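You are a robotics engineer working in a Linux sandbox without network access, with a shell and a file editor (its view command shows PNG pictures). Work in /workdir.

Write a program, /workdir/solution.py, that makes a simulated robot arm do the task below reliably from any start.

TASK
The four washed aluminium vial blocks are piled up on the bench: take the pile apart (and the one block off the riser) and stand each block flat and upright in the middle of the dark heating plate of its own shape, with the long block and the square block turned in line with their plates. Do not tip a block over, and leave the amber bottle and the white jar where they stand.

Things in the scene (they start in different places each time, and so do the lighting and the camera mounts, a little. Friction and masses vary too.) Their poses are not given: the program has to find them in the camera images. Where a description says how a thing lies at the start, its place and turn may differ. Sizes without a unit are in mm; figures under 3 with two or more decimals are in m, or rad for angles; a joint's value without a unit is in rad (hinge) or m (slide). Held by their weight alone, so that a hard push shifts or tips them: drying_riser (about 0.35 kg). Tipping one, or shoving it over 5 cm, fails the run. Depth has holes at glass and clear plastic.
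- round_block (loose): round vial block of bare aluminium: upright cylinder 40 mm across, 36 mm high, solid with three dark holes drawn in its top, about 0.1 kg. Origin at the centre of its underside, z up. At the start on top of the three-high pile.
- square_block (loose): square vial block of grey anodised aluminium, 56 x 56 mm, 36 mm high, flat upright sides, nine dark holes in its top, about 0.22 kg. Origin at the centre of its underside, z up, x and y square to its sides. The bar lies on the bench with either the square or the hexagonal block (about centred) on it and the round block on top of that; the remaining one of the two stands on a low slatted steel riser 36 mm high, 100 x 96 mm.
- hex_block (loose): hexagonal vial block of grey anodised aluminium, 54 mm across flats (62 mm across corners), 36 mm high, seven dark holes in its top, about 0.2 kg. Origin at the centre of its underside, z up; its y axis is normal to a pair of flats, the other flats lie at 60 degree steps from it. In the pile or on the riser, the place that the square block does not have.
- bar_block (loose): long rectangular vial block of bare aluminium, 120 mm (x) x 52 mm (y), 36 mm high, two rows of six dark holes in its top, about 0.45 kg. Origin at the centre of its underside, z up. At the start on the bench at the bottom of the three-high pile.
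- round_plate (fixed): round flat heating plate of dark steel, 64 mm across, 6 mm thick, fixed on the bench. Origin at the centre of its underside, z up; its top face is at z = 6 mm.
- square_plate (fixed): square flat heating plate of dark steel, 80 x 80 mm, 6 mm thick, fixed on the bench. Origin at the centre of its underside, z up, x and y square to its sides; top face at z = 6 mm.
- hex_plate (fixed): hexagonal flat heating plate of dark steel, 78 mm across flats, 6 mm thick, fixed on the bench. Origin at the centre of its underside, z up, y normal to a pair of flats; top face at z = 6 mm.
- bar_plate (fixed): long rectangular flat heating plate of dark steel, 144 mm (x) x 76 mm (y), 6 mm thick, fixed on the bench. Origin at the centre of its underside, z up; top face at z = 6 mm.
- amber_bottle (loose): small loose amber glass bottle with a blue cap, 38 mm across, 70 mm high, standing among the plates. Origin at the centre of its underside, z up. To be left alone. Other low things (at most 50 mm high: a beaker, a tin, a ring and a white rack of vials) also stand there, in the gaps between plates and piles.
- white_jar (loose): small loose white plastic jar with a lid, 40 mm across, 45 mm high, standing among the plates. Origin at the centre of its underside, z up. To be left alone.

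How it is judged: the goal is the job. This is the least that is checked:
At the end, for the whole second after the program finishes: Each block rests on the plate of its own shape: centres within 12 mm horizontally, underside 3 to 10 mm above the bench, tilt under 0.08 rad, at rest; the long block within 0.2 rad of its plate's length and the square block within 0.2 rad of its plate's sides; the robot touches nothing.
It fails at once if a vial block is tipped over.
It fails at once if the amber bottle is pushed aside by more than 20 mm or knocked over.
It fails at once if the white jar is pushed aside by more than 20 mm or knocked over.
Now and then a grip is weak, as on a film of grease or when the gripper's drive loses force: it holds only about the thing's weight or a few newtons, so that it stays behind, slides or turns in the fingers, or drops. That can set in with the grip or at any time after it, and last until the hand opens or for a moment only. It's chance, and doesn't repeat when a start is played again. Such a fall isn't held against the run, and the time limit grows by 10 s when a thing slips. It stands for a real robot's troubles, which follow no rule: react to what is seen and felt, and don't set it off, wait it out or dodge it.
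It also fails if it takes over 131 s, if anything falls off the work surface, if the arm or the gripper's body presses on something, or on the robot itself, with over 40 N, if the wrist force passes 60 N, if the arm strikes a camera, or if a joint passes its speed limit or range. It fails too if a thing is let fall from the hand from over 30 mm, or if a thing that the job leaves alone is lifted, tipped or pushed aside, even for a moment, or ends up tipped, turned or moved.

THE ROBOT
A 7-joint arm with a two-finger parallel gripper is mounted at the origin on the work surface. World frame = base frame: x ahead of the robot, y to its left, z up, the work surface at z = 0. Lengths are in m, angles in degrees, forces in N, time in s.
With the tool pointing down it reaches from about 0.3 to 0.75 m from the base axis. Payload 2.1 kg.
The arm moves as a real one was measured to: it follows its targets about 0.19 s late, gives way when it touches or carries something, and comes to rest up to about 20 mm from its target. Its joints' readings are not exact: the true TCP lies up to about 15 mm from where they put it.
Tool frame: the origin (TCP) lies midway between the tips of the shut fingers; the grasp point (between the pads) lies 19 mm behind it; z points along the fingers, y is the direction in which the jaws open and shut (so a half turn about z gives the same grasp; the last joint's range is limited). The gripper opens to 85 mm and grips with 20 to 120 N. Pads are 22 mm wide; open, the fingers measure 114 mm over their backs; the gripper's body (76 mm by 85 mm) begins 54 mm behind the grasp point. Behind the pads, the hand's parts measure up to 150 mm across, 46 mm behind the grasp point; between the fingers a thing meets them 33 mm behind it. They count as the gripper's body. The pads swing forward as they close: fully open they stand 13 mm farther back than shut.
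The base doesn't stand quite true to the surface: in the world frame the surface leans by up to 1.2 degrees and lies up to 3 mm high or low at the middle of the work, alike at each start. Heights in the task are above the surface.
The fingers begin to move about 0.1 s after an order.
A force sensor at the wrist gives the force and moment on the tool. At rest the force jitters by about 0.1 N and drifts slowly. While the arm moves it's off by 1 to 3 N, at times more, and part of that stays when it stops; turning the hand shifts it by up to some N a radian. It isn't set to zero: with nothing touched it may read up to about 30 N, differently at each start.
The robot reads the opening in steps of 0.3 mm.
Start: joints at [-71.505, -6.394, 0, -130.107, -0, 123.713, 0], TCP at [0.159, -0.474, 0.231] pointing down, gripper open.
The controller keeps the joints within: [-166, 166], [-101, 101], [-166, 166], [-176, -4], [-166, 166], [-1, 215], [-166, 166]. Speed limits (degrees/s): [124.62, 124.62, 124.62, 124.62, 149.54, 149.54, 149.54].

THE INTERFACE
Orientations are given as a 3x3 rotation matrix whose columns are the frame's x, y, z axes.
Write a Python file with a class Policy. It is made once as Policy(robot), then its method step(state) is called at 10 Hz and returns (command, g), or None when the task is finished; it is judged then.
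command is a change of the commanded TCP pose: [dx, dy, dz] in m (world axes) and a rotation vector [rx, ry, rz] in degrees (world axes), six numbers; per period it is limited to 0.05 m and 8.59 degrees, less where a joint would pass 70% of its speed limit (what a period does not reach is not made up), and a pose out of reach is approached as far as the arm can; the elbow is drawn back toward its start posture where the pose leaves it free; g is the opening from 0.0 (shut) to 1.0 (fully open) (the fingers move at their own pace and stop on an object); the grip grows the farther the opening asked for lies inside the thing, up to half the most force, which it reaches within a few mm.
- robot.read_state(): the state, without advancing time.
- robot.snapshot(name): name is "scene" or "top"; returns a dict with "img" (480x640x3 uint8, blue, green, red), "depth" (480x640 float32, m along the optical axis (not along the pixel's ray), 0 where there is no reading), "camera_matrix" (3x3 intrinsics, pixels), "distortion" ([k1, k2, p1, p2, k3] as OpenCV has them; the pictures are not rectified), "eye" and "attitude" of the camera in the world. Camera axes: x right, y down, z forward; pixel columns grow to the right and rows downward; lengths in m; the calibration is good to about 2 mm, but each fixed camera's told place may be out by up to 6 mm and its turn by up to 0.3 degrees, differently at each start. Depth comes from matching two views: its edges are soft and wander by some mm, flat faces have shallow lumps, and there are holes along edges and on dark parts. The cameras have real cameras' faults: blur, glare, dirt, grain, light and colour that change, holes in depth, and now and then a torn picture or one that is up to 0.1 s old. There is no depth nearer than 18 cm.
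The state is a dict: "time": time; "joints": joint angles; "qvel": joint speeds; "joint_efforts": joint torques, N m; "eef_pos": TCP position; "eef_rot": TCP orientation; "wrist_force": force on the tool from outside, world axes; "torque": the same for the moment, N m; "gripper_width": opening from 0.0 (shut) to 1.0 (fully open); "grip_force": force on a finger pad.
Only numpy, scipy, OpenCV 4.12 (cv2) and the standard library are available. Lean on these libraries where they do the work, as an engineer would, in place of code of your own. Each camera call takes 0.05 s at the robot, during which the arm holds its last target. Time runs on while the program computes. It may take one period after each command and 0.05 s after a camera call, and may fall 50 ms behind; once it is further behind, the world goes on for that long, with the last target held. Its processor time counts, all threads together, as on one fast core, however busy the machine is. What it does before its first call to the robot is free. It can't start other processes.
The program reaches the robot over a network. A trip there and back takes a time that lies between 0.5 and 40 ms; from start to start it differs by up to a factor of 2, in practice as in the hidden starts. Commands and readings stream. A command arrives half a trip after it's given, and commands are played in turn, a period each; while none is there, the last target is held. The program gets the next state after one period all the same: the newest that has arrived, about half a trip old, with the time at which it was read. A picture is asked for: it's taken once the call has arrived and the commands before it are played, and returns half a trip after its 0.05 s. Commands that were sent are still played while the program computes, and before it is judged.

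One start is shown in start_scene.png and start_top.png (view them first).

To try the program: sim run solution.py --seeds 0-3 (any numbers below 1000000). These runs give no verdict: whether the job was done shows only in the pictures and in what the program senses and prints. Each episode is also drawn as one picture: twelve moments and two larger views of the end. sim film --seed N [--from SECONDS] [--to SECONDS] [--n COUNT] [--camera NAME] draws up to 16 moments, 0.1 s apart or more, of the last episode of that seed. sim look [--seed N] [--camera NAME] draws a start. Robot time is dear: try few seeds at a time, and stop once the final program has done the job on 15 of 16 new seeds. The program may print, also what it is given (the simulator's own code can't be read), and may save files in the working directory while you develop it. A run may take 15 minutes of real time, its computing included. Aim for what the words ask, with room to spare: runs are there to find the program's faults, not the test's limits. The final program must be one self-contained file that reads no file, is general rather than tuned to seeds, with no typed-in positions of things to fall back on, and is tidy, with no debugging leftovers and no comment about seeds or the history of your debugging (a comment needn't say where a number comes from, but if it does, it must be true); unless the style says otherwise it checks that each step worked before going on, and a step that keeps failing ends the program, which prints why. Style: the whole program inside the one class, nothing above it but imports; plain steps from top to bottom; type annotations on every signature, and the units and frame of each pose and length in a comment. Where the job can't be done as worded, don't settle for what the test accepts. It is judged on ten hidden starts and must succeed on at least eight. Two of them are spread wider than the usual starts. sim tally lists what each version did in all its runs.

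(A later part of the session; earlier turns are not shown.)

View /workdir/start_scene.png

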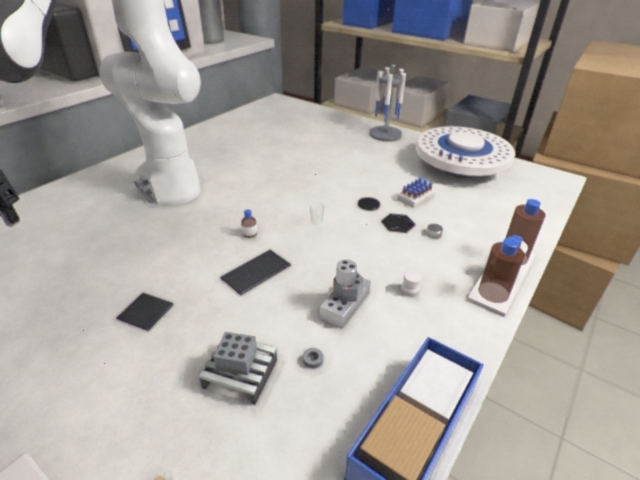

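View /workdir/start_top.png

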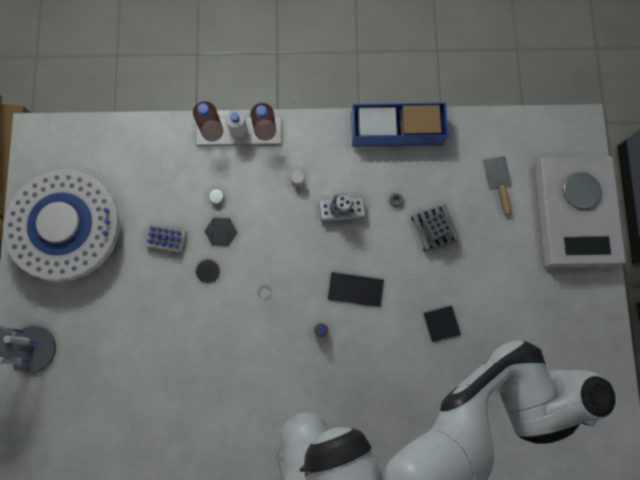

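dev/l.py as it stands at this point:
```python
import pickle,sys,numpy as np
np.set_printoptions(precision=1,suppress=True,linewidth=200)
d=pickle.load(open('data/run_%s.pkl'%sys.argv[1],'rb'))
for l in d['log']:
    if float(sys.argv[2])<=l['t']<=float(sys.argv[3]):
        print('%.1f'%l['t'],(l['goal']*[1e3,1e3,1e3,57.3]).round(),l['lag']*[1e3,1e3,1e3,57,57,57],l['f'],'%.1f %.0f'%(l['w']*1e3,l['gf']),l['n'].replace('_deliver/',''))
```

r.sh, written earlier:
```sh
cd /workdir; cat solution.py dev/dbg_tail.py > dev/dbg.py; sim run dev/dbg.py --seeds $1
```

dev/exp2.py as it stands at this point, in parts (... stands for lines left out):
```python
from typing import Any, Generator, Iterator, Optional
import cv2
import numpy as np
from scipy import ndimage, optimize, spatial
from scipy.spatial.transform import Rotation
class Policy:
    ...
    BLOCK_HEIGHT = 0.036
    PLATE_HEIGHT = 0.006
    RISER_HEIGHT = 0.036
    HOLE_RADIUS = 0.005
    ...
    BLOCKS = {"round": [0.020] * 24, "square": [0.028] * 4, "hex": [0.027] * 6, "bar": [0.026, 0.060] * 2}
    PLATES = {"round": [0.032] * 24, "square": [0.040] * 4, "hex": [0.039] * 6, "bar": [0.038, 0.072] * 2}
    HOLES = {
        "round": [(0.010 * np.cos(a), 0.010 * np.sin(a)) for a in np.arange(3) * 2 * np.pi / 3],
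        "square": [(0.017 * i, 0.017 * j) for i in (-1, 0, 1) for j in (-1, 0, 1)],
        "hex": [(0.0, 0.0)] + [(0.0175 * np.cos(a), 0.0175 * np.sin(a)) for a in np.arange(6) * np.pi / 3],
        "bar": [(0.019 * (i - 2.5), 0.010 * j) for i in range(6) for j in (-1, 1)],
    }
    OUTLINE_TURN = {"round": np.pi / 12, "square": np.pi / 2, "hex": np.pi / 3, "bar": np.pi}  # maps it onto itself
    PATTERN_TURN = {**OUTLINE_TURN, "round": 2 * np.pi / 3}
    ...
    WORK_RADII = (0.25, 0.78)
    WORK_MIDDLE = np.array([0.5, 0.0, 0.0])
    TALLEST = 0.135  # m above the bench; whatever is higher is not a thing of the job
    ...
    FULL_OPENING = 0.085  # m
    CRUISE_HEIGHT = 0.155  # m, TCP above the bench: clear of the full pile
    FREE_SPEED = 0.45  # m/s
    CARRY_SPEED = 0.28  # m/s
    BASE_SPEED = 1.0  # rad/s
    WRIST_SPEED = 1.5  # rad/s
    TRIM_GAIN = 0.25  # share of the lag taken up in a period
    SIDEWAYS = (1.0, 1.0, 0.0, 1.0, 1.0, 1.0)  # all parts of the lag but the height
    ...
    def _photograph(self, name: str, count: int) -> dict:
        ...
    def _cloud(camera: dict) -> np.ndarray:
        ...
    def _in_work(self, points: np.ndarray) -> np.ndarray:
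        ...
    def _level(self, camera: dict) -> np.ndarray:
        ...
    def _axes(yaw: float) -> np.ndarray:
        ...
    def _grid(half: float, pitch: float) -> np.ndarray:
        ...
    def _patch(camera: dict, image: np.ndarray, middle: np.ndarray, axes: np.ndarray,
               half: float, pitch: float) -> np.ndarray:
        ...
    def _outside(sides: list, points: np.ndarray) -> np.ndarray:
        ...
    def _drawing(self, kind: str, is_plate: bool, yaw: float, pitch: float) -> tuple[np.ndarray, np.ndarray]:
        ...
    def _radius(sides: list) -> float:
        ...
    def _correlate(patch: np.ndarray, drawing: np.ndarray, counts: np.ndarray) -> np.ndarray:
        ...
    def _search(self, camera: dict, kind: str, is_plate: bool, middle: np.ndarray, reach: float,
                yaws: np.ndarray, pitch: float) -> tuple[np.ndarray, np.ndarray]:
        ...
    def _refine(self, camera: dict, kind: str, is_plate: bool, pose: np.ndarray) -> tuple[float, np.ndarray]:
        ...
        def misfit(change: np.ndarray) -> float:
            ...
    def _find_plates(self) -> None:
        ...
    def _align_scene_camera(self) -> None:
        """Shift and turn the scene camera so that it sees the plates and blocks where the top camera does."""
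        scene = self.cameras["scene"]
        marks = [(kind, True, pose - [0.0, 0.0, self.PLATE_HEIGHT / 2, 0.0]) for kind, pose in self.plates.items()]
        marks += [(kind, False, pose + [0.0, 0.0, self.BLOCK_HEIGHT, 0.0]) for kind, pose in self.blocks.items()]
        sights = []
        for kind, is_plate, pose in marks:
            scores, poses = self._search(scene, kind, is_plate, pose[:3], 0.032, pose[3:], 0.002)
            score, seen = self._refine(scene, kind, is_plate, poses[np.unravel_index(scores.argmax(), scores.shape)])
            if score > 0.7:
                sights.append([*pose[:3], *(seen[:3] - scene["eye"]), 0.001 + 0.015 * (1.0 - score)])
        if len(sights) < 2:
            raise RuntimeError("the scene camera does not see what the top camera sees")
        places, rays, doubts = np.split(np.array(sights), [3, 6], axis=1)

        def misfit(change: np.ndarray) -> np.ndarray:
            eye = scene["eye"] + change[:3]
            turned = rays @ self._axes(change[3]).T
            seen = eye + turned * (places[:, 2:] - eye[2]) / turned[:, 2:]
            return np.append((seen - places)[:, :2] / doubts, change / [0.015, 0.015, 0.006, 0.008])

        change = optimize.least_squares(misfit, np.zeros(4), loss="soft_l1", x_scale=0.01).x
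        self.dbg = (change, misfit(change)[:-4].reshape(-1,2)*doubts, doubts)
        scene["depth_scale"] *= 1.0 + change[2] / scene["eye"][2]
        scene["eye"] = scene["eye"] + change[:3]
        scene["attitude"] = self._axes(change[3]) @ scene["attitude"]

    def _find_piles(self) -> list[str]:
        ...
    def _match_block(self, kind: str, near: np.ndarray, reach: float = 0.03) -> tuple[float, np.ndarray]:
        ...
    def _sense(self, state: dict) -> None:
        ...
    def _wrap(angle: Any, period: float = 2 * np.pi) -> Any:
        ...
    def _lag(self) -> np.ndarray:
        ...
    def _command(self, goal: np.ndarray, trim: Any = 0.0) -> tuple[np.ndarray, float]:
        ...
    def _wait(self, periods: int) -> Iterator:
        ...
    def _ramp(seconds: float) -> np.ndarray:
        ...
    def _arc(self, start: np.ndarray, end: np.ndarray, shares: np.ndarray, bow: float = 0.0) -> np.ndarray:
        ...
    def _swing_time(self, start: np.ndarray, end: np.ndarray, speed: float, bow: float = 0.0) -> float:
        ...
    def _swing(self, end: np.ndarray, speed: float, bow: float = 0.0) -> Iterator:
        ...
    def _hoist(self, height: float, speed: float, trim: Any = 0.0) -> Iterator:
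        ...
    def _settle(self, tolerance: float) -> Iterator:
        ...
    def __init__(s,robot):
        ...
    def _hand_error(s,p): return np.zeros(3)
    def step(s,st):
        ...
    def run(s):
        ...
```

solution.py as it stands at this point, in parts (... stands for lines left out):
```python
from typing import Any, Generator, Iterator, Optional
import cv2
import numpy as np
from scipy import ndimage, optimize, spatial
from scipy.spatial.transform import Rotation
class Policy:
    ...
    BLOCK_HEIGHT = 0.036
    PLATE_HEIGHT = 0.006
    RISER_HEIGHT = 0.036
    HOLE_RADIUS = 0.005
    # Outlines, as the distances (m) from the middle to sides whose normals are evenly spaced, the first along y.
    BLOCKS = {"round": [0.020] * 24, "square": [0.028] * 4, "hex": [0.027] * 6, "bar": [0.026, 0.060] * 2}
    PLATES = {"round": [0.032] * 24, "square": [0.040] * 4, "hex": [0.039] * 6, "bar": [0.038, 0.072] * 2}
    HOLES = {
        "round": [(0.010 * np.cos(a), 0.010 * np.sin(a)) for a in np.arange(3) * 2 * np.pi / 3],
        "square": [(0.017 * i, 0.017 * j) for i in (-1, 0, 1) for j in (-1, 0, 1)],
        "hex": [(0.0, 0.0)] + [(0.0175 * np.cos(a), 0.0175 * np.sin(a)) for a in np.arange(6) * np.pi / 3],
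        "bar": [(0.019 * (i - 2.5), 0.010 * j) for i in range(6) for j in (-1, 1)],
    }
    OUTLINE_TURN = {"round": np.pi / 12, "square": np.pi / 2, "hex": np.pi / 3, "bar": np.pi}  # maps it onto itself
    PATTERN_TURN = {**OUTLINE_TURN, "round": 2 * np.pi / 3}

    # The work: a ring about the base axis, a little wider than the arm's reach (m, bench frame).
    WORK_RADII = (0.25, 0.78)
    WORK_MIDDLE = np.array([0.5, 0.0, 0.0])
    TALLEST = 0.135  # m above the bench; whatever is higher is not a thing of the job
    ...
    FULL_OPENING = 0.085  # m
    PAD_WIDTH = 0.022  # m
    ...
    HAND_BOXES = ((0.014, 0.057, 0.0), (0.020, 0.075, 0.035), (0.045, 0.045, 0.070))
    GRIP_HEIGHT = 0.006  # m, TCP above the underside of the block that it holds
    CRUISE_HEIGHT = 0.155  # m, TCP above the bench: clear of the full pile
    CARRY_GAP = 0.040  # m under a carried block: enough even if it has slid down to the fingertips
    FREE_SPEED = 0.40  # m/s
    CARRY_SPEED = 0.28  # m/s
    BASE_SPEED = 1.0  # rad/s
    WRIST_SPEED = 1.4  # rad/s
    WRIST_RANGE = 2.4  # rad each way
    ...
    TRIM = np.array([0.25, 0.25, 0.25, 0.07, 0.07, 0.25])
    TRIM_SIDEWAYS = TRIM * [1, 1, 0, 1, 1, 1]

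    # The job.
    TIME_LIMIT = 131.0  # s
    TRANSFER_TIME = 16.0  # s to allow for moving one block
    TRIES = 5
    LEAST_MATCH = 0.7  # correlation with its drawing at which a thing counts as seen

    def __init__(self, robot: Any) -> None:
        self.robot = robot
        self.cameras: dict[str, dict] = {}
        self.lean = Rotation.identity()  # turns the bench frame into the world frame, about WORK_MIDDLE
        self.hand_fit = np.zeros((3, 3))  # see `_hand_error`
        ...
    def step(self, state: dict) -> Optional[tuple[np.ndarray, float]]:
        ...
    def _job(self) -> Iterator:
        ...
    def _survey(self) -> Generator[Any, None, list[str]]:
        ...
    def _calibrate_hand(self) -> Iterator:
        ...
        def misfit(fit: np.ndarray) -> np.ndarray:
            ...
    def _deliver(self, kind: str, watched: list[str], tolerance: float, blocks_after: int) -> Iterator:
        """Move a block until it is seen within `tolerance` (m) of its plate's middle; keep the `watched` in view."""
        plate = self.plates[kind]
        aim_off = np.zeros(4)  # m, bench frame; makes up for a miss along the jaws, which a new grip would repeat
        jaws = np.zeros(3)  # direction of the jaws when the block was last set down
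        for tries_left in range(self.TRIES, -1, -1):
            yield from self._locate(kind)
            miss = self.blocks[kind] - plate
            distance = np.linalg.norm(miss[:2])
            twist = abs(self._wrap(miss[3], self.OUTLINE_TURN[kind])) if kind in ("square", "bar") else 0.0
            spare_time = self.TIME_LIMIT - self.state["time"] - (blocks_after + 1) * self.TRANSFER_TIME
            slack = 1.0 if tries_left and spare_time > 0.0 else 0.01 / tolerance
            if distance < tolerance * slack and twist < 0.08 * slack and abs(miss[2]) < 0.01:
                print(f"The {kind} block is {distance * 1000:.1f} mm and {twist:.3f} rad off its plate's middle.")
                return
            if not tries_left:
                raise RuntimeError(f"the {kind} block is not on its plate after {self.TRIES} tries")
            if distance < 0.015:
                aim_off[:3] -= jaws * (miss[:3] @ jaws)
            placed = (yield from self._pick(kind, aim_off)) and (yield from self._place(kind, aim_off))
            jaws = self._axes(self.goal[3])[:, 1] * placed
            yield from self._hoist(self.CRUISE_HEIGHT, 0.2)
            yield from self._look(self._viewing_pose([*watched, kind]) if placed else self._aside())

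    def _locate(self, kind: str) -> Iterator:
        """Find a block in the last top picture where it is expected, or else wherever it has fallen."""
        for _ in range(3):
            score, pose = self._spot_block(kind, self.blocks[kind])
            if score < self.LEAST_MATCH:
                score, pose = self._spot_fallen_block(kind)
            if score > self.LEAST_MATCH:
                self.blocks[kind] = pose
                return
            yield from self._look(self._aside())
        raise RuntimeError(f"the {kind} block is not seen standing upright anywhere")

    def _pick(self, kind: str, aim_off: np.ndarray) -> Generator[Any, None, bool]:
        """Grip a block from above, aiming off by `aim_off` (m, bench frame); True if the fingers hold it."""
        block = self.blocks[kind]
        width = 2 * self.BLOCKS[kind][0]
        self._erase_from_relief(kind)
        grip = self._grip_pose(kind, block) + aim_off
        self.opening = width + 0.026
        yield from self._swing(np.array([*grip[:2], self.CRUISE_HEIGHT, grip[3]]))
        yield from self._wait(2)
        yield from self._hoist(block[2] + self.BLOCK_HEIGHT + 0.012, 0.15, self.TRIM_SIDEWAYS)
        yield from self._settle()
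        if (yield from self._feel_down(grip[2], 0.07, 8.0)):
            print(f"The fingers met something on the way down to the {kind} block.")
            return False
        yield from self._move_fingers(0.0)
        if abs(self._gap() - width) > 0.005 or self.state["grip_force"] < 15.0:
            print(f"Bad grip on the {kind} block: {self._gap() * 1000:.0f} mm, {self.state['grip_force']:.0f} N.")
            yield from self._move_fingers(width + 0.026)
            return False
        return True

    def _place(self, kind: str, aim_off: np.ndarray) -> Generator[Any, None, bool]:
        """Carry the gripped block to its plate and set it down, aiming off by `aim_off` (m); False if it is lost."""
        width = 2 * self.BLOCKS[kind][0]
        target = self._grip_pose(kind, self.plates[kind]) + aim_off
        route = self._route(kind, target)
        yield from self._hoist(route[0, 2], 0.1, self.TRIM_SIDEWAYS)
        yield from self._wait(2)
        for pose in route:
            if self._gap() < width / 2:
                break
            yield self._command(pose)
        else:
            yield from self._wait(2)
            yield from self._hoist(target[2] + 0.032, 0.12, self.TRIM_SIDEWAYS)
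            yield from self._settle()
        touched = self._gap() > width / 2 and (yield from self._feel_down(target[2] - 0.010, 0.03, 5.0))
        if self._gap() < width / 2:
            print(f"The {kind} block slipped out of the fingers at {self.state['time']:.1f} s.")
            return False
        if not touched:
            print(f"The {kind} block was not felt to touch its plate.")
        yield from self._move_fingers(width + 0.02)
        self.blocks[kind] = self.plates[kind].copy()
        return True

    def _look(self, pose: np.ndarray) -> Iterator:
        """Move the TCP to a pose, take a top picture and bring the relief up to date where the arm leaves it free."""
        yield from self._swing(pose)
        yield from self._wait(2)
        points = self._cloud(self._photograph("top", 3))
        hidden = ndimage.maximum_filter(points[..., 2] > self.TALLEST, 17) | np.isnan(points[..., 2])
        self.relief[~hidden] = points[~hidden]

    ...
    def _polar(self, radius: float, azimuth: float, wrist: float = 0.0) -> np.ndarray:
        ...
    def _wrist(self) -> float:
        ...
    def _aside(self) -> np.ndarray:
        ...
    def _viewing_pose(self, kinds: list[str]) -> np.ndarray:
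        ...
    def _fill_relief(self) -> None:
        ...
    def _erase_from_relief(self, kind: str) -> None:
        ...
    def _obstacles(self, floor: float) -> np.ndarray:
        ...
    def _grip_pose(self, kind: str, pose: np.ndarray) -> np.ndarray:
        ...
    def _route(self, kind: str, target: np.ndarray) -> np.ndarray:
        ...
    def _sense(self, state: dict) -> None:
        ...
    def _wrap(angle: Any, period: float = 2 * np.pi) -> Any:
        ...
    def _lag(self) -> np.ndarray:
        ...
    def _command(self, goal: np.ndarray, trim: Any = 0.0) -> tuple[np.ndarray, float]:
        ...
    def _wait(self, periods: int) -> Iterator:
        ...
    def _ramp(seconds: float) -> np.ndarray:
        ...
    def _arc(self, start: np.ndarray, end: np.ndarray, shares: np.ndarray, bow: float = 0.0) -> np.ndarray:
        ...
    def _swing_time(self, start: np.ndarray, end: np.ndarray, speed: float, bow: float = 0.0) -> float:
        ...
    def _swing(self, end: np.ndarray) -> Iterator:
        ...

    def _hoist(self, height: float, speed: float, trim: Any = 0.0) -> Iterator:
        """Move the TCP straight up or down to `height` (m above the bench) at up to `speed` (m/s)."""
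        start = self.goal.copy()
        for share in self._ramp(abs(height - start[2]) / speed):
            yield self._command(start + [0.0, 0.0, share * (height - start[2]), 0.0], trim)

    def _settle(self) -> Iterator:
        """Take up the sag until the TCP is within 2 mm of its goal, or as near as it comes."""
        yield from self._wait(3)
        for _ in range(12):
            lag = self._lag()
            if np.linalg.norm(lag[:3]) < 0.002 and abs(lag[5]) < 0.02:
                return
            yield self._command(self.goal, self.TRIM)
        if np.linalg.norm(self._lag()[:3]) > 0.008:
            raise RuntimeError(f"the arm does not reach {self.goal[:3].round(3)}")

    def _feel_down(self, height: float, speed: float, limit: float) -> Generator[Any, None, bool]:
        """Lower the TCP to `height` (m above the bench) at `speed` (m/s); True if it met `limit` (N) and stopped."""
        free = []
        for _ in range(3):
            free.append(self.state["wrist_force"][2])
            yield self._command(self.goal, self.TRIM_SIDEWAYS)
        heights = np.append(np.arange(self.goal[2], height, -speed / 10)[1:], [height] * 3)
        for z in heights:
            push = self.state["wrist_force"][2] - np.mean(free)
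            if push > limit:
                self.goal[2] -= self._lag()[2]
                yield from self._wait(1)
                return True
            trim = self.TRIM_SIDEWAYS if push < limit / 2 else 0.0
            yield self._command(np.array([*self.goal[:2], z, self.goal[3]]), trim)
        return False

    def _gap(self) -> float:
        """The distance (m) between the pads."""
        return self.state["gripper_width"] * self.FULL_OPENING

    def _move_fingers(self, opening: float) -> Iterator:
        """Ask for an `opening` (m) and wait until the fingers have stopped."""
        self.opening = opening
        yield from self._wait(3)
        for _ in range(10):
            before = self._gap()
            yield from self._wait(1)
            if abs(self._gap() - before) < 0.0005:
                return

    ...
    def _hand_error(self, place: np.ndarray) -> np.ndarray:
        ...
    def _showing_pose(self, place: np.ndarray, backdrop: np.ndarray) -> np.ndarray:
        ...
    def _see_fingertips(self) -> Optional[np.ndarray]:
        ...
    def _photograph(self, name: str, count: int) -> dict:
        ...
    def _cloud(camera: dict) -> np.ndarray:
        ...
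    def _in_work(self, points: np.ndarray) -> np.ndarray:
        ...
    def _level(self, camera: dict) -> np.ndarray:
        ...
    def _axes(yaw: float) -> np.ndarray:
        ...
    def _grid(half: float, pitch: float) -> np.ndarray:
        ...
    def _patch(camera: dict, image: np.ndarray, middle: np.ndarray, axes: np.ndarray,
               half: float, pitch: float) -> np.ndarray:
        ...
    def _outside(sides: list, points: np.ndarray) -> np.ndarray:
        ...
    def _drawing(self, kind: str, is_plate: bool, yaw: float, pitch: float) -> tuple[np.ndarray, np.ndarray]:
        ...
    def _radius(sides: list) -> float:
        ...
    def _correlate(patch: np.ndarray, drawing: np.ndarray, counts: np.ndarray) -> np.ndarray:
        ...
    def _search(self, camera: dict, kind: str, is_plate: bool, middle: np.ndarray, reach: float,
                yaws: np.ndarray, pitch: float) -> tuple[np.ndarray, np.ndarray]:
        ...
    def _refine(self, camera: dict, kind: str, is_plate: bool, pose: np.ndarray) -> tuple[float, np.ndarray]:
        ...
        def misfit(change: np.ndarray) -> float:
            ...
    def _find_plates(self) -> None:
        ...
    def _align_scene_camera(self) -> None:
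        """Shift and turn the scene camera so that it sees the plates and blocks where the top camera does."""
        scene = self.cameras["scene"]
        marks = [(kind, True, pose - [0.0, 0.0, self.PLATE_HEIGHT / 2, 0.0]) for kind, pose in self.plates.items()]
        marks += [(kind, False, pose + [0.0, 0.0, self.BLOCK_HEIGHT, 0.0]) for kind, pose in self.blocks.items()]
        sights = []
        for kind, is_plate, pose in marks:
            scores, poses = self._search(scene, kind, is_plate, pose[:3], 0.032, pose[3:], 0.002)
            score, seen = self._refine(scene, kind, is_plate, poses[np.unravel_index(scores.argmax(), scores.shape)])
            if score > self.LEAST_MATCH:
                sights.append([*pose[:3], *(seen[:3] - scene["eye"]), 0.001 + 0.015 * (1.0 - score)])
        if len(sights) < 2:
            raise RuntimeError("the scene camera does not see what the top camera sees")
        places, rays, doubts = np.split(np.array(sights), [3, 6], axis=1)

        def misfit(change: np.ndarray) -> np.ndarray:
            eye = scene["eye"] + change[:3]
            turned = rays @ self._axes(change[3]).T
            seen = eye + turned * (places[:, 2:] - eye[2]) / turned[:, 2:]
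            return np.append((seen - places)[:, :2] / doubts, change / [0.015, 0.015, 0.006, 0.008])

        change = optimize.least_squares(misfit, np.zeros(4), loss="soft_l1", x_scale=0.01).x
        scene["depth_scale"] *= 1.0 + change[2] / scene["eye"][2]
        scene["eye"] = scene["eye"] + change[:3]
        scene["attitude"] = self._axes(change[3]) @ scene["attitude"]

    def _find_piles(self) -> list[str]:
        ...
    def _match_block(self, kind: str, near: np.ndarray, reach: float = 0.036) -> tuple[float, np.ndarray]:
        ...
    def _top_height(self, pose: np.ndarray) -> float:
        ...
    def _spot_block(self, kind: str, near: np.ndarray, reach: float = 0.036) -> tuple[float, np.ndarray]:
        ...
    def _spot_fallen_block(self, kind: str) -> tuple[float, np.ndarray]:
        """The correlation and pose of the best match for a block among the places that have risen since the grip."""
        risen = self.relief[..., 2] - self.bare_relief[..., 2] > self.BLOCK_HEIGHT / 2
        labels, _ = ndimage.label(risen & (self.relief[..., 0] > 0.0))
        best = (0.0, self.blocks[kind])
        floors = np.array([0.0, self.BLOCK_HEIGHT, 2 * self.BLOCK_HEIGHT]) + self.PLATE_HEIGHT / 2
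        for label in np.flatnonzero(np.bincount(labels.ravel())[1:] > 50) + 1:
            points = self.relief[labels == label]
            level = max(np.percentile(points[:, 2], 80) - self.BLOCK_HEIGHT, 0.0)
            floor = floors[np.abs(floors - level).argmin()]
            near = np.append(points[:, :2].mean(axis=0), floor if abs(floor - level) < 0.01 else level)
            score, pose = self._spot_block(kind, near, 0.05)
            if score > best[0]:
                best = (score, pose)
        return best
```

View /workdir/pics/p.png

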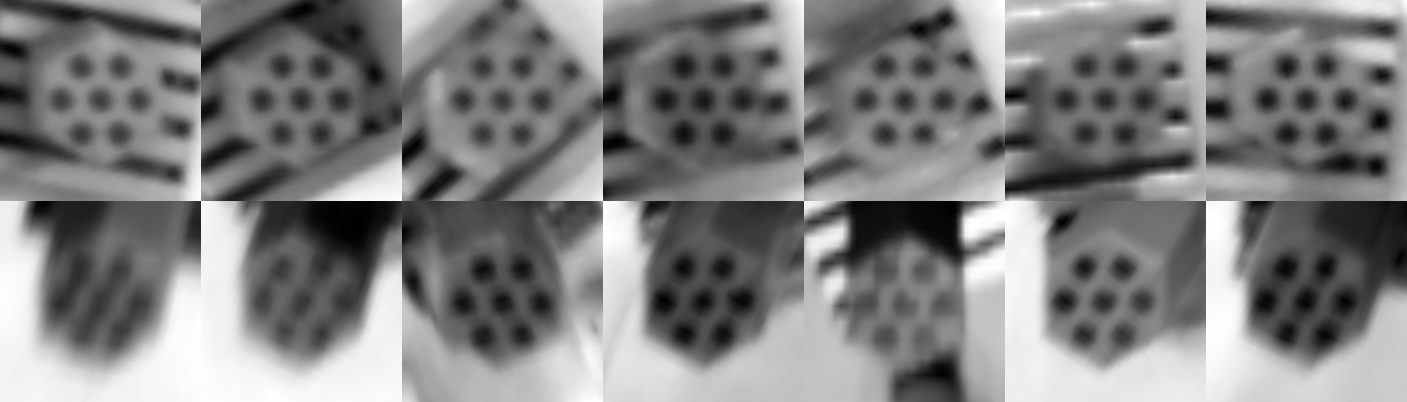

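```bash
cd /workdir; cat > dev/ed.py <<'E'
def ed(*pairs):
    s=open('/workdir/solution.py').read()
    for a,b in zip(pairs[::2],pairs[1::2]):
        assert s.count(a)==1,(s.count(a),a)
        s=s.replace(a,b)
    open('/workdir/solution.py','w').write(s)
E
cd dev; python3 - <<'E'
from ed import ed
ed("(0.0175 * np.cos(a), 0.0175 * np.sin(a))","(0.0175 * np.sin(a), 0.0175 * np.cos(a))",
"0.019 * (i","0.018 * (i",
"ndimage.label(risen & (self.relief[..., 0] > 0.0))","ndimage.label(risen & (self.bare_relief[..., 2] > -0.02) & (self.relief[..., 0] > 0.1))",
"LEAST_MATCH = 0.7  # correlation with its drawing at which a thing counts as seen","LEAST_MATCH = 0.6  # correlation with its drawing at which a thing counts as seen",
'''            if score > self.LEAST_MATCH:
                sights''','''            if score > 0.7:
                sights''',
'''        self.opening = width + 0.026
''','''        self.opening = self._wide(kind)
''',
"self._move_fingers(width + 0.026)","self._move_fingers(self._wide(kind))",
"self._move_fingers(width + 0.02)","self._move_fingers(self._wide(kind))",
'''0.07, 8.0)):
            print(f"The fingers met something on the way down to the {kind} block.")
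            return False
''','''0.07, 5.0)):
            print(f"The fingers met something on the way down to the {kind} block.")
            return False
        yield from self._settle(0)
''',
"target[2] - 0.010, 0.03, 5.0","target[2] - 0.030, 0.035, 3.0",
"def _settle(self)","def _settle(self, pause: int = 3)",
'''Take up the sag until the TCP is within 2 mm of its goal, or as near as it comes."""
        yield from self._wait(3)''','''After `pause` periods, take up the sag until the TCP is within 2 mm of its goal or as near as it comes."""
        yield from self._wait(pause)''',
'''        free = []
        for _ in range(3):
            free.append(self.state["wrist_force"][2])
            yield self._command(self.goal, self.TRIM_SIDEWAYS)
        heights = np.append(np.arange(self.goal[2], height, -speed / 10)[1:], [height] * 3)
        for z in heights:
            push = self.state["wrist_force"][2] - np.mean(free)
            if push > limit:
                self.goal[2] -= self._lag()[2]
                yield from self._wait(1)
                return True
            trim = self.TRIM_SIDEWAYS if push < limit / 2 else 0.0
''','''        free = []
        before = self.tcp[2]
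        for z in np.append(np.arange(self.goal[2], height, -speed / 10)[1:], [height] * 4):
            if len(free) < 4:  # the arm follows late, so it has met nothing yet
                free.append(self.state["wrist_force"][2])
            push = self.state["wrist_force"][2] - np.median(free)
            stalled = before - self.tcp[2] < speed / 30
            before = self.tcp[2]
            if push > limit and stalled or push > 3 * limit:
                self.goal[2] -= self._lag()[2]
                yield from self._wait(1)
                return True
            trim = self.TRIM_SIDEWAYS if push < limit / 2 else 0.0
''',
'''    def _move_fingers(''','''    def _wide(self, kind: str) -> float:
        """The opening (m) with which the fingers come to a block and leave it."""
        return min(2 * self.BLOCKS[kind][0] + 0.036, self.FULL_OPENING)

    def _move_fingers(''',
'''            yield from self._hoist(self.CRUISE_HEIGHT, 0.2)
''','''            yield from self._withdraw()
''',
'''    def _look(self''','''    def _withdraw(self) -> Iterator:
        """Raise the empty hand to cruising height, slowly while the fingers may still be beside a block."""
        yield from self._hoist(min(self.goal[2] + 0.03, self.CRUISE_HEIGHT), 0.06, self.TRIM_SIDEWAYS)
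        yield from self._hoist(self.CRUISE_HEIGHT, 0.25, self.TRIM_SIDEWAYS)

    def _look(self''')
E
sh r.sh 0-1
```

```text
seed 0: ran (98.77 s, 0.82 s of it while the program computed)
  peaks (forces smoothed over 0.04 s; joint_speed as a share of its limit): {'wrist_N': 11.99, 'joint_speed': 0.47}
  printed:
    tag 20033090
    cal 12.1 [-2.3  5.2 -3.3] [1.2, 2.1, 1.9, 0.6, 0.9, 1.4]
      spot 12.1 round 0.97 [ 0.534 -0.004  0.072  0.722] dz -1
      touch True z 4.1 [-3.3  1.6  0.1 -0.2  0.1  0. ]
      spot 27.1 round 0.99 [ 0.631 -0.288  0.006  1.836] dz -7
    The round block is 3.4 mm and 0.000 rad off its plate's middle.
      spot 27.1 hex 0.80 [ 0.536 -0.001  0.036  0.057] dz -1
      touch True z 4.3 [-2.   0.8  0.1  0.2  0.1 -0.3]
      spot 43.0 hex 0.97 [ 0.624 -0.122  0.006  0.98 ] dz -4
    The hex block is 0.4 mm and 0.000 rad off its plate's middle.
      spot 43.0 square 0.99 [ 0.505 -0.294  0.036  1.354] dz -1
      touch True z -0.5 [ 2.1  0.8  0.1  0.5 -0.9  0. ]
    The square block is 4.3 mm and 0.004 rad off its plate's middle.
      spot 61.0 bar 0.88 [ 0.535 -0.002 -0.     1.378] dz 5
      touch True z -2.3 [-0.7 -2.   0.2 -0.4  0.3  0.5]
      touch True z -1.2 [-1.1 -1.6 -0.1  0.1 -0.2  0. ]
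    The bar block is 2.1 mm and 0.003 rad off its plate's middle.
    The round block is 3.4 mm and 0.000 rad off its plate's middle.
    The hex block is 0.4 mm and 0.000 rad off its plate's middle.
      spot 97.0 square 0.84 [0.603 0.261 0.006 1.067] dz -1
    The square block is 4.3 mm and 0.002 rad off its plate's middle.
    The bar block is 2.2 mm and 0.004 rad off its plate's middle.
    All four blocks stand on their plates at 97.0 s.
seed 1: ran (83.53 s, 0.7 s of it while the program computed)
  peaks (forces smoothed over 0.04 s; joint_speed as a share of its limit): {'wrist_N': 11.7, 'joint_speed': 0.51}
  printed:
    tag 18205624
    cal 13.1 [-15.1  12.3  -3.8] [0.8, 1.6, 1.4, 0.8, 1.2, 2.1]
      spot 13.1 round 0.98 [ 0.467 -0.326  0.072  1.751] dz -4
      touch True z 2.4 [-0.2  0.5 -0.1 -0.4 -0.3 -0.2]
      spot 28.2 round 0.98 [ 0.537 -0.461  0.006  0.314] dz -8
    The round block is 4.5 mm and 0.000 rad off its plate's middle.
      spot 28.2 square 0.98 [ 0.467 -0.331  0.036  1.212] dz 1
      touch True z 6.0 [ 3.5 -1.4  0.1 -0.2 -1.  -0. ]
      spot 43.8 square 0.98 [ 0.626 -0.244  0.006  0.039] dz -1
    The square block is 0.6 mm and 0.002 rad off its plate's middle.
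      spot 43.8 hex 0.98 [0.512 0.288 0.036 0.692] dz -3
      touch True z 0.5 [-2.1 -1.8  0.1 -0.4  0.2 -0.3]
    The hex block is 4.6 mm and 0.000 rad off its plate's middle.
      spot 61.9 bar 0.96 [ 0.469 -0.329 -0.     1.101] dz 2
      touch True z 3.2 [ 3.4  1.3  0.1  0.5 -0.8 -0. ]
    The bar block is 0.2 mm and 0.007 rad off its plate's middle.
    The round block is 4.5 mm and 0.000 rad off its plate's middle.
    The square block is 0.6 mm and 0.002 rad off its plate's middle.
    The hex block is 4.6 mm and 0.000 rad off its plate's middle.
    The bar block is 0.3 mm and 0.008 rad off its plate's middle.
    All four blocks stand on their plates at 81.8 s.
seed 0 drawn, picture: /workdir/pics/film_22_0.png
seed 1 drawn, picture: /workdir/pics/film_22_1.png
2 run
```

```bash
cd /workdir; cat > dev/a.py <<'E'
import pickle,sys,numpy as np,glob,os
exec(open('solution.py').read())
np.set_printoptions(precision=1,suppress=True,linewidth=200)
p=Policy.__new__(Policy)
for f in sorted(glob.glob('data/run_*'),key=os.path.getmtime)[-int(sys.argv[1]):]:
    d=pickle.load(open(f,'rb'));L=d['log'];print(f);k=0
    for i in range(1,len(L)):
        a,b=L[i-1],L[i];R=p._axes(b['goal'][3])
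        if b['n'].endswith('_pick/_move_fingers/_wait') and '_move_f' not in a['n']: pl=L[i+2]['lag'][:3]@R*1e3
        if b['n'].endswith('_place/_move_fingers/_wait') and '_move_f' not in a['n']:
            kind=min(d['plates'],key=lambda k:np.linalg.norm(d['plates'][k][:2]-b['goal'][:2]));P=d['plates'][kind]
            dr=[(x['lag'][:3]-L[i+1]['lag'][:3])@R*1e3 for x in L[i+2:i+25] if x['goal'][2]-x['lag'][2]<.036]
            miss=None
            for c in d['pics'][k+1:]:
                p.cameras={'top':c};s,q=p._match_block(kind,P)
                if s>.75: miss=(q-P)[:3];break
            k+=1
            if miss is not None: print('%-6s'%kind,P[:2]*1e3,'yaw %4.0f'%np.degrees(b['goal'][3]),'miss w',miss[:2]*1e3,'tool',(miss@R)[:2]*1e3,'picklag',pl,'placelag',(L[i+1]['lag'][:3]@R)[:2]*1e3,'resid',((miss@R+L[i+1]['lag'][:3]@R)[:2]*1e3-[pl[0],0]),'drift',np.abs(dr).max(0)[:2])
E
python3 dev/a.py 2; python3 dev/l.py 18205624 34.5 42
```

View /workdir/pics/film_22_1.png

```text
data/run_18205624.pkl
round  [ 533.8 -458. ] yaw  -87 miss w [ 3.2 -3.2] tool [3.3 3. ] picklag [-0.2 -0.  -0.4] placelag [-1.3 -0.8] resid [2.2 2.2] drift [7.7 6.8]
square [ 626.4 -244.5] yaw  -88 miss w [-0.4  0.4] tool [-0.4 -0.4] picklag [-0.3 -0.1 -0.6] placelag [0.7 1.7] resid [0.6 1.3] drift [4.2 9.4]
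hex    [348.8 311.6] yaw   47 miss w [ 2.7 -3.7] tool [-0.9 -4.5] picklag [-0.3 -0.4 -0.5] placelag [-3.1  0.5] resid [-3.6 -4.1] drift [6.5 1.8]
bar    [637.1 191.3] yaw  -94 miss w [ 0.2 -0.2] tool [0.1 0.2] picklag [ 0.1 -0.6 -0.3] placelag [-0.6  1. ] resid [-0.5  1.1] drift [ 4.3 10.9]
data/run_20033090.pkl
round  [ 628.  -287.7] yaw -150 miss w [ 3.4 -0.3] tool [-2.8  1.9] picklag [ 0.7 -0.2 -0.1] placelag [ 2.1 -3.2] resid [-1.3 -1.3] drift [3.3 4.3]
hex    [ 624.4 -121.8] yaw  -64 miss w [-0.3  0.3] tool [-0.3 -0.1] picklag [ 0.3 -0.1 -2. ] placelag [-1.9 -1.8] resid [-2.5 -2. ] drift [4.9 7.5]
square [601.9 265.6] yaw   61 miss w [ 0.8 -4.2] tool [-3.3 -2.7] picklag [-0.5 -0.   0. ] placelag [ 0.3 -0.4] resid [-2.5 -3.1] drift [8.6 6.7]
bar    [289.1 341.9] yaw  100 miss w [ 5.7 -4.5] tool [-5.4 -4.8] picklag [-0.9  1.5  0.5] placelag [-2.   1.3] resid [-6.6 -3.5] drift [2.6 4.5]
bar    [289.1 341.9] yaw  100 miss w [1.4 1.6] tool [ 1.3 -1.6] picklag [-1.1  2.2  1.8] placelag [-2.2  2.5] resid [0.3 0.9] drift [5.5 6.9]
34.5 [ 467. -331.   59. -111.] [-1.4  1.4 16.1  0.3  0.1 -0.1] [  1.2 -11.9  -5.2] 54.9 67 _place/_hoist
34.6 [ 467. -331.   68. -111.] [-1.5  1.5 24.6  0.4  0.1 -0.1] [  1.4 -12.   -7.2] 54.9 67 _place/_hoist
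34.7 [ 467. -331.   75. -111.] [-2.1  1.8 30.8  0.4  0.2 -0.1] [  1.5 -12.3  -8.3] 54.9 67 _place/_hoist
34.8 [ 467. -331.   80. -111.] [-3.6  3.  32.8  0.6  0.5 -0.1] [  1.6 -12.4  -8.4] 54.9 67 _place/_hoist
34.9 [ 467. -331.   84. -111.] [-4.8  3.8 30.2  0.8  0.7 -0.1] [  1.7 -12.6  -7.9] 54.9 67 _place/_hoist
35.0 [ 467. -331.   85. -111.] [-5.   4.  24.3  0.8  0.7 -0.1] [  1.3 -12.9  -7.6] 54.9 67 _place/_hoist
35.1 [ 467. -331.   85. -111.] [-4.8  4.  17.1  0.9  0.7 -0.1] [  1.8 -12.7  -7.2] 54.9 67 _place/_wait
35.2 [ 467. -331.   85. -111.] [-4.5  3.9 11.6  0.9  0.7 -0.1] [  1.4 -12.6  -7.4] 54.9 67 _place/_wait
35.3 [ 467. -331.   85. -111.] [-4.4  3.7  8.6  0.9  0.7 -0.1] [  1.9 -12.3  -7.5] 54.9 67 _place
35.4 [ 471. -330.   85. -110.] [-0.5  5.1  7.9  0.9  0.7  0.4] [  1.5 -12.1  -7.7] 54.9 67 _place
35.5 [ 479. -327.   85. -109.] [7.4 7.9 8.  0.9 0.6 1.5] [  1.3 -12.4  -7.9] 54.9 67 _place
35.6 [ 490. -322.   85. -107.] [18.8 12.   8.   0.9  0.7  3.1] [  1.4 -12.5  -7.7] 54.9 67 _place
35.7 [ 506. -316.   85. -105.] [32.8 16.5  8.   0.9  0.7  5. ] [  1.  -12.7  -7.2] 54.9 67 _place
35.8 [ 525. -307.   85. -102.] [48.1 21.   7.   0.9  0.7  7.2] [  1.  -12.9  -8.1] 54.9 67 _place
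35.9 [ 548. -295.   85.  -99.] [62.6 26.2  4.5  0.8  0.8  9.5] [ -0.  -12.4  -6.9] 54.9 67 _place
36.0 [ 571. -282.   85.  -96.] [71.4 30.6  1.6  0.7  0.9 11. ] [  0.2 -13.1  -8.1] 54.9 67 _place
36.1 [ 589. -271.   85.  -93.] [71.9 31.9 -0.4  0.7  1.  11.2] [ -0.2 -13.2  -7.7] 54.9 67 _place
36.2 [ 604. -261.   75.  -91.] [ 65.2  29.4 -11.3   0.7   1.1  10.4] [  1.3 -12.3  -8.6] 54.9 67 _place
36.3 [ 615. -253.   65.  -89.] [ 54.1  23.7 -21.    0.6   1.1   9. ] [  2.6 -12.4  -8.2] 54.9 67 _place
36.4 [ 623. -247.   63.  -88.] [ 41.4  16.3 -20.9   0.6   1.2   7.4] [  3.3 -13.3  -7.1] 54.9 67 _place
36.5 [ 626. -245.   63.  -88.] [ 29.    8.6 -13.9   0.6   1.2   5.7] [  2.7 -12.   -7.3] 54.9 67 _place
36.6 [ 626. -245.   63.  -88.] [17.7  0.9 -4.2  0.6  1.1  4.1] [  1.7 -11.7  -8.1] 54.9 67 _place/_wait
36.7 [ 626. -245.   63.  -88.] [ 9.8 -3.9  3.8  0.6  1.   3. ] [  2.5 -11.8  -8.5] 54.9 67 _place/_wait
36.8 [ 626. -245.   58.  -88.] [ 5.  -5.8  2.9  0.5  0.9  2.4] [  2.  -11.9  -8.9] 54.9 67 _place/_hoist
36.9 [ 626. -245.   49.  -88.] [ 2.8 -5.3 -6.2  0.5  1.   2.2] [  1.4 -12.6  -7.9] 54.9 67 _place/_hoist
37.0 [ 626. -245.   44.  -88.] [  1.9  -4.3 -11.8   0.5   1.    1.8] [  1.9 -12.3  -7. ] 54.9 67 _place/_hoist
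37.1 [ 626. -245.   44.  -88.] [  1.7  -3.2 -10.4   0.5   0.9   1.4] [  1.8 -12.   -7.3] 54.9 67 _place/_settle/_wait
37.2 [ 626. -245.   44.  -88.] [ 2.7 -2.2 -5.3  0.5  0.6  0.9] [  2.  -12.4  -7.4] 54.9 67 _place/_settle/_wait
37.3 [ 626. -245.   44.  -88.] [ 3.7 -1.3  0.7  0.4  0.3  0.6] [  1.6 -11.7  -8. ] 54.9 67 _place/_settle/_wait
37.4 [ 626. -245.   44.  -88.] [ 4.  -0.5  4.6  0.3  0.1  0.4] [  2.1 -11.7  -7.7] 54.9 67 _place/_settle
37.5 [ 626. -245.   44.  -88.] [3.7 0.3 5.8 0.3 0.  0.4] [  1.9 -12.2  -7.7] 54.9 67 _place/_settle
37.6 [ 626. -245.   44.  -88.] [2.8 1.  5.1 0.4 0.1 0.3] [  1.9 -11.7  -7.5] 54.9 67 _place/_settle
37.7 [ 626. -245.   44.  -88.] [1.3 1.5 3.7 0.6 0.2 0.2] [  2.1 -11.7  -8. ] 54.9 67 _place/_settle
37.8 [ 626. -245.   44.  -88.] [-0.5  1.8  2.1  0.7  0.4  0. ] [  1.7 -12.   -7.7] 54.9 67 _place/_settle
37.9 [ 626. -245.   44.  -88.] [-1.8  2.1  0.9  0.8  0.5 -0.1] [  1.8 -12.   -7.5] 54.9 67 _place/_settle
38.0 [ 626. -245.   44.  -88.] [-2.5  2.2  0.3  0.9  0.6 -0.2] [  2.  -12.1  -7.6] 54.9 67 _place/_settle
38.1 [ 626. -245.   44.  -88.] [-2.7  2.1  0.1  1.   0.5 -0.2] [  1.8 -12.2  -7.4] 54.9 67 _place/_settle
38.2 [ 626. -245.   44.  -88.] [-2.5  1.9  0.2  1.   0.5 -0.2] [  1.7 -12.1  -7.8] 54.9 67 _place/_settle
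38.3 [ 626. -245.   44.  -88.] [-2.3  1.6  0.3  0.9  0.4 -0.2] [  1.6 -12.2  -7.7] 54.9 67 _place/_settle
38.4 [ 626. -245.   44.  -88.] [-2.1  1.3  0.4  0.9  0.4 -0.1] [  2.  -12.1  -7.7] 54.9 67 _place/_settle
38.5 [ 626. -245.   44.  -88.] [-2.   1.1  0.5  0.8  0.4 -0.1] [  2.2 -12.2  -7.7] 54.9 67 _place/_settle
38.6 [ 626. -245.   40.  -88.] [-1.9  0.9 -2.9  0.8  0.4 -0.1] [  2.  -12.   -7.8] 54.9 67 _place/_feel_down/_feel_down
38.7 [ 626. -245.   37.  -88.] [-1.7  0.7 -6.3  0.7  0.3 -0. ] [  1.4 -11.8  -7.5] 54.9 66 _place/_feel_down/_feel_down
38.8 [ 626. -245.   33.  -88.] [-1.5  0.6 -9.7  0.7  0.3  0. ] [  1.9 -12.3  -7.3] 55.5 24 _place/_feel_down/_feel_down
38.9 [ 626. -245.   30.  -88.] [ -1.3   0.5 -12.6   0.6   0.3   0. ] [  2.  -12.2  -7.4] 54.6 71 _place/_feel_down/_feel_down
39.0 [ 626. -245.   26.  -88.] [ -0.5   0.2 -14.1   0.5   0.1   0. ] [  1.4 -11.8  -7.3] 54.6 71 _place/_feel_down/_feel_down
39.1 [ 626. -245.   23.  -88.] [  0.8  -0.3 -14.3   0.4  -0.1   0. ] [  1.6 -12.   -7.3] 54.6 71 _place/_feel_down/_feel_down
39.2 [ 626. -245.   19.  -88.] [  2.3  -0.9 -14.    0.2  -0.4   0. ] [  1.5 -11.8  -7.3] 54.6 71 _place/_feel_down/_feel_down
39.3 [ 626. -245.   16.  -88.] [  3.8  -1.4 -13.7   0.1  -0.7   0. ] [  1.6 -11.8  -7.9] 54.6 71 _place/_feel_down/_feel_down
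39.4 [ 626. -245.   12.  -88.] [  5.3  -2.  -13.6  -0.   -1.    0. ] [  1.4 -12.1  -7.7] 54.6 71 _place/_feel_down/_feel_down
39.5 [ 626. -245.    9.  -88.] [  6.6  -2.6 -13.9  -0.2  -1.2   0. ] [  1.9 -12.4  -7.5] 54.6 71 _place/_feel_down/_feel_down
39.6 [ 626. -245.    5.  -88.] [  7.6  -3.  -14.2  -0.3  -1.4   0. ] [  2.1 -12.5  -7.6] 54.6 71 _place/_feel_down/_feel_down
39.7 [ 626. -245.    2.  -88.] [  7.   -2.8 -16.3  -0.3  -1.3  -0. ] [  2.4 -12.1  -6.8] 54.6 71 _place/_feel_down/_feel_down
39.8 [ 626. -245.   18.  -88.] [ 5.4 -2.2 -0.  -0.2 -1.2 -0. ] [ -0.  -11.2  -1.9] 54.6 71 _place/_feel_down/_feel_down/_wait
39.9 [ 626. -245.   18.  -88.] [ 3.5 -1.4  0.1 -0.2 -1.  -0. ] [  0.3 -11.7  -1.5] 54.6 71 _place/_move_fingers/_wait
40.0 [ 626. -245.   18.  -88.] [ 1.7 -0.7 -0.3 -0.2 -0.9 -0. ] [  1.7 -12.2  -8.5] 54.6 71 _place/_move_fingers/_wait
40.1 [ 626. -245.   18.  -88.] [-0.1  0.1 -1.7 -0.1 -0.7  0. ] [  1.1 -11.7  -5.6] 65.4 0 _place/_move_fingers/_wait
40.2 [ 626. -245.   18.  -88.] [-2.4  0.9 -3.8  0.  -0.4  0. ] [  1.9 -11.6  -5.4] 78.8 0 _place/_move_fingers/_wait
40.3 [ 626. -245.   18.  -88.] [-3.5  1.2 -4.9  0.1 -0.3  0. ] [  1.8 -12.1  -5.3] 84.9 0 _place/_move_fingers/_wait
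40.4 [ 626. -245.   19.  -88.] [-3.7  1.3 -3.8  0.1 -0.3 -0. ] [  1.5 -11.9  -5.7] 84.9 0 _withdraw/_hoist
40.5 [ 626. -245.   22.  -88.] [-3.7  1.3 -1.4  0.1 -0.3 -0. ] [  1.6 -11.9  -5.7] 84.9 0 _withdraw/_hoist
40.6 [ 626. -245.   25.  -88.] [-3.7  1.3  2.2  0.1 -0.3 -0. ] [  1.8 -11.9  -5.5] 84.9 0 _withdraw/_hoist
40.7 [ 626. -245.   30.  -88.] [-3.7  1.2  7.   0.1 -0.3 -0. ] [  1.9 -11.8  -5.6] 84.9 0 _withdraw/_hoist
40.8 [ 626. -245.   36.  -88.] [-3.9  1.3 12.8  0.1 -0.2 -0. ] [  1.7 -11.9  -5.6] 84.9 0 _withdraw/_hoist
40.9 [ 626. -245.   41.  -88.] [-4.4  1.5 16.2  0.1 -0.1 -0. ] [  1.9 -11.8  -5.8] 84.9 0 _withdraw/_hoist
41.0 [ 626. -245.   44.  -88.] [-5.8  2.2 16.1  0.2  0.2 -0. ] [  1.6 -11.6  -5.7] 84.9 0 _withdraw/_hoist
41.1 [ 626. -245.   47.  -88.] [-7.9  3.1 13.2  0.3  0.6 -0. ] [  2.4 -11.9  -5.2] 84.9 0 _withdraw/_hoist
41.2 [ 626. -245.   48.  -88.] [-9.6  3.8  8.7  0.5  0.9 -0. ] [  2.4 -12.3  -5.7] 84.9 0 _withdraw/_hoist
41.3 [ 626. -245.   52.  -88.] [-10.    4.1   8.2   0.5   1.   -0. ] [  2.  -12.   -5.2] 84.9 0 _withdraw/_hoist
41.4 [ 626. -245.   61.  -88.] [-9.3  3.7 13.7  0.5  1.  -0. ] [  1.7 -12.3  -4.9] 84.9 0 _withdraw/_hoist
41.5 [ 626. -245.   74.  -88.] [-7.5  2.9 24.8  0.5  1.  -0. ] [  2.3 -12.5  -5.3] 84.9 0 _withdraw/_hoist
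41.6 [ 626. -245.   91.  -88.] [-5.3  2.1 38.9  0.4  0.8 -0. ] [  1.7 -12.   -6.7] 84.9 0 _withdraw/_hoist
41.7 [ 626. -245.  112.  -88.] [-3.3  1.4 53.6  0.4  0.6 -0. ] [  1.4 -11.8  -6.5] 84.9 0 _withdraw/_hoist
41.8 [ 626. -245.  129.  -88.] [-1.8  1.  58.8  0.4  0.5  0. ] [  1.4 -12.3  -6.1] 84.9 0 _withdraw/_hoist
41.9 [ 626. -245.  142.  -88.] [-0.2  0.6 54.5  0.4  0.4  0. ] [  1.6 -12.   -5.3] 84.9 0 _withdraw/_hoist
```

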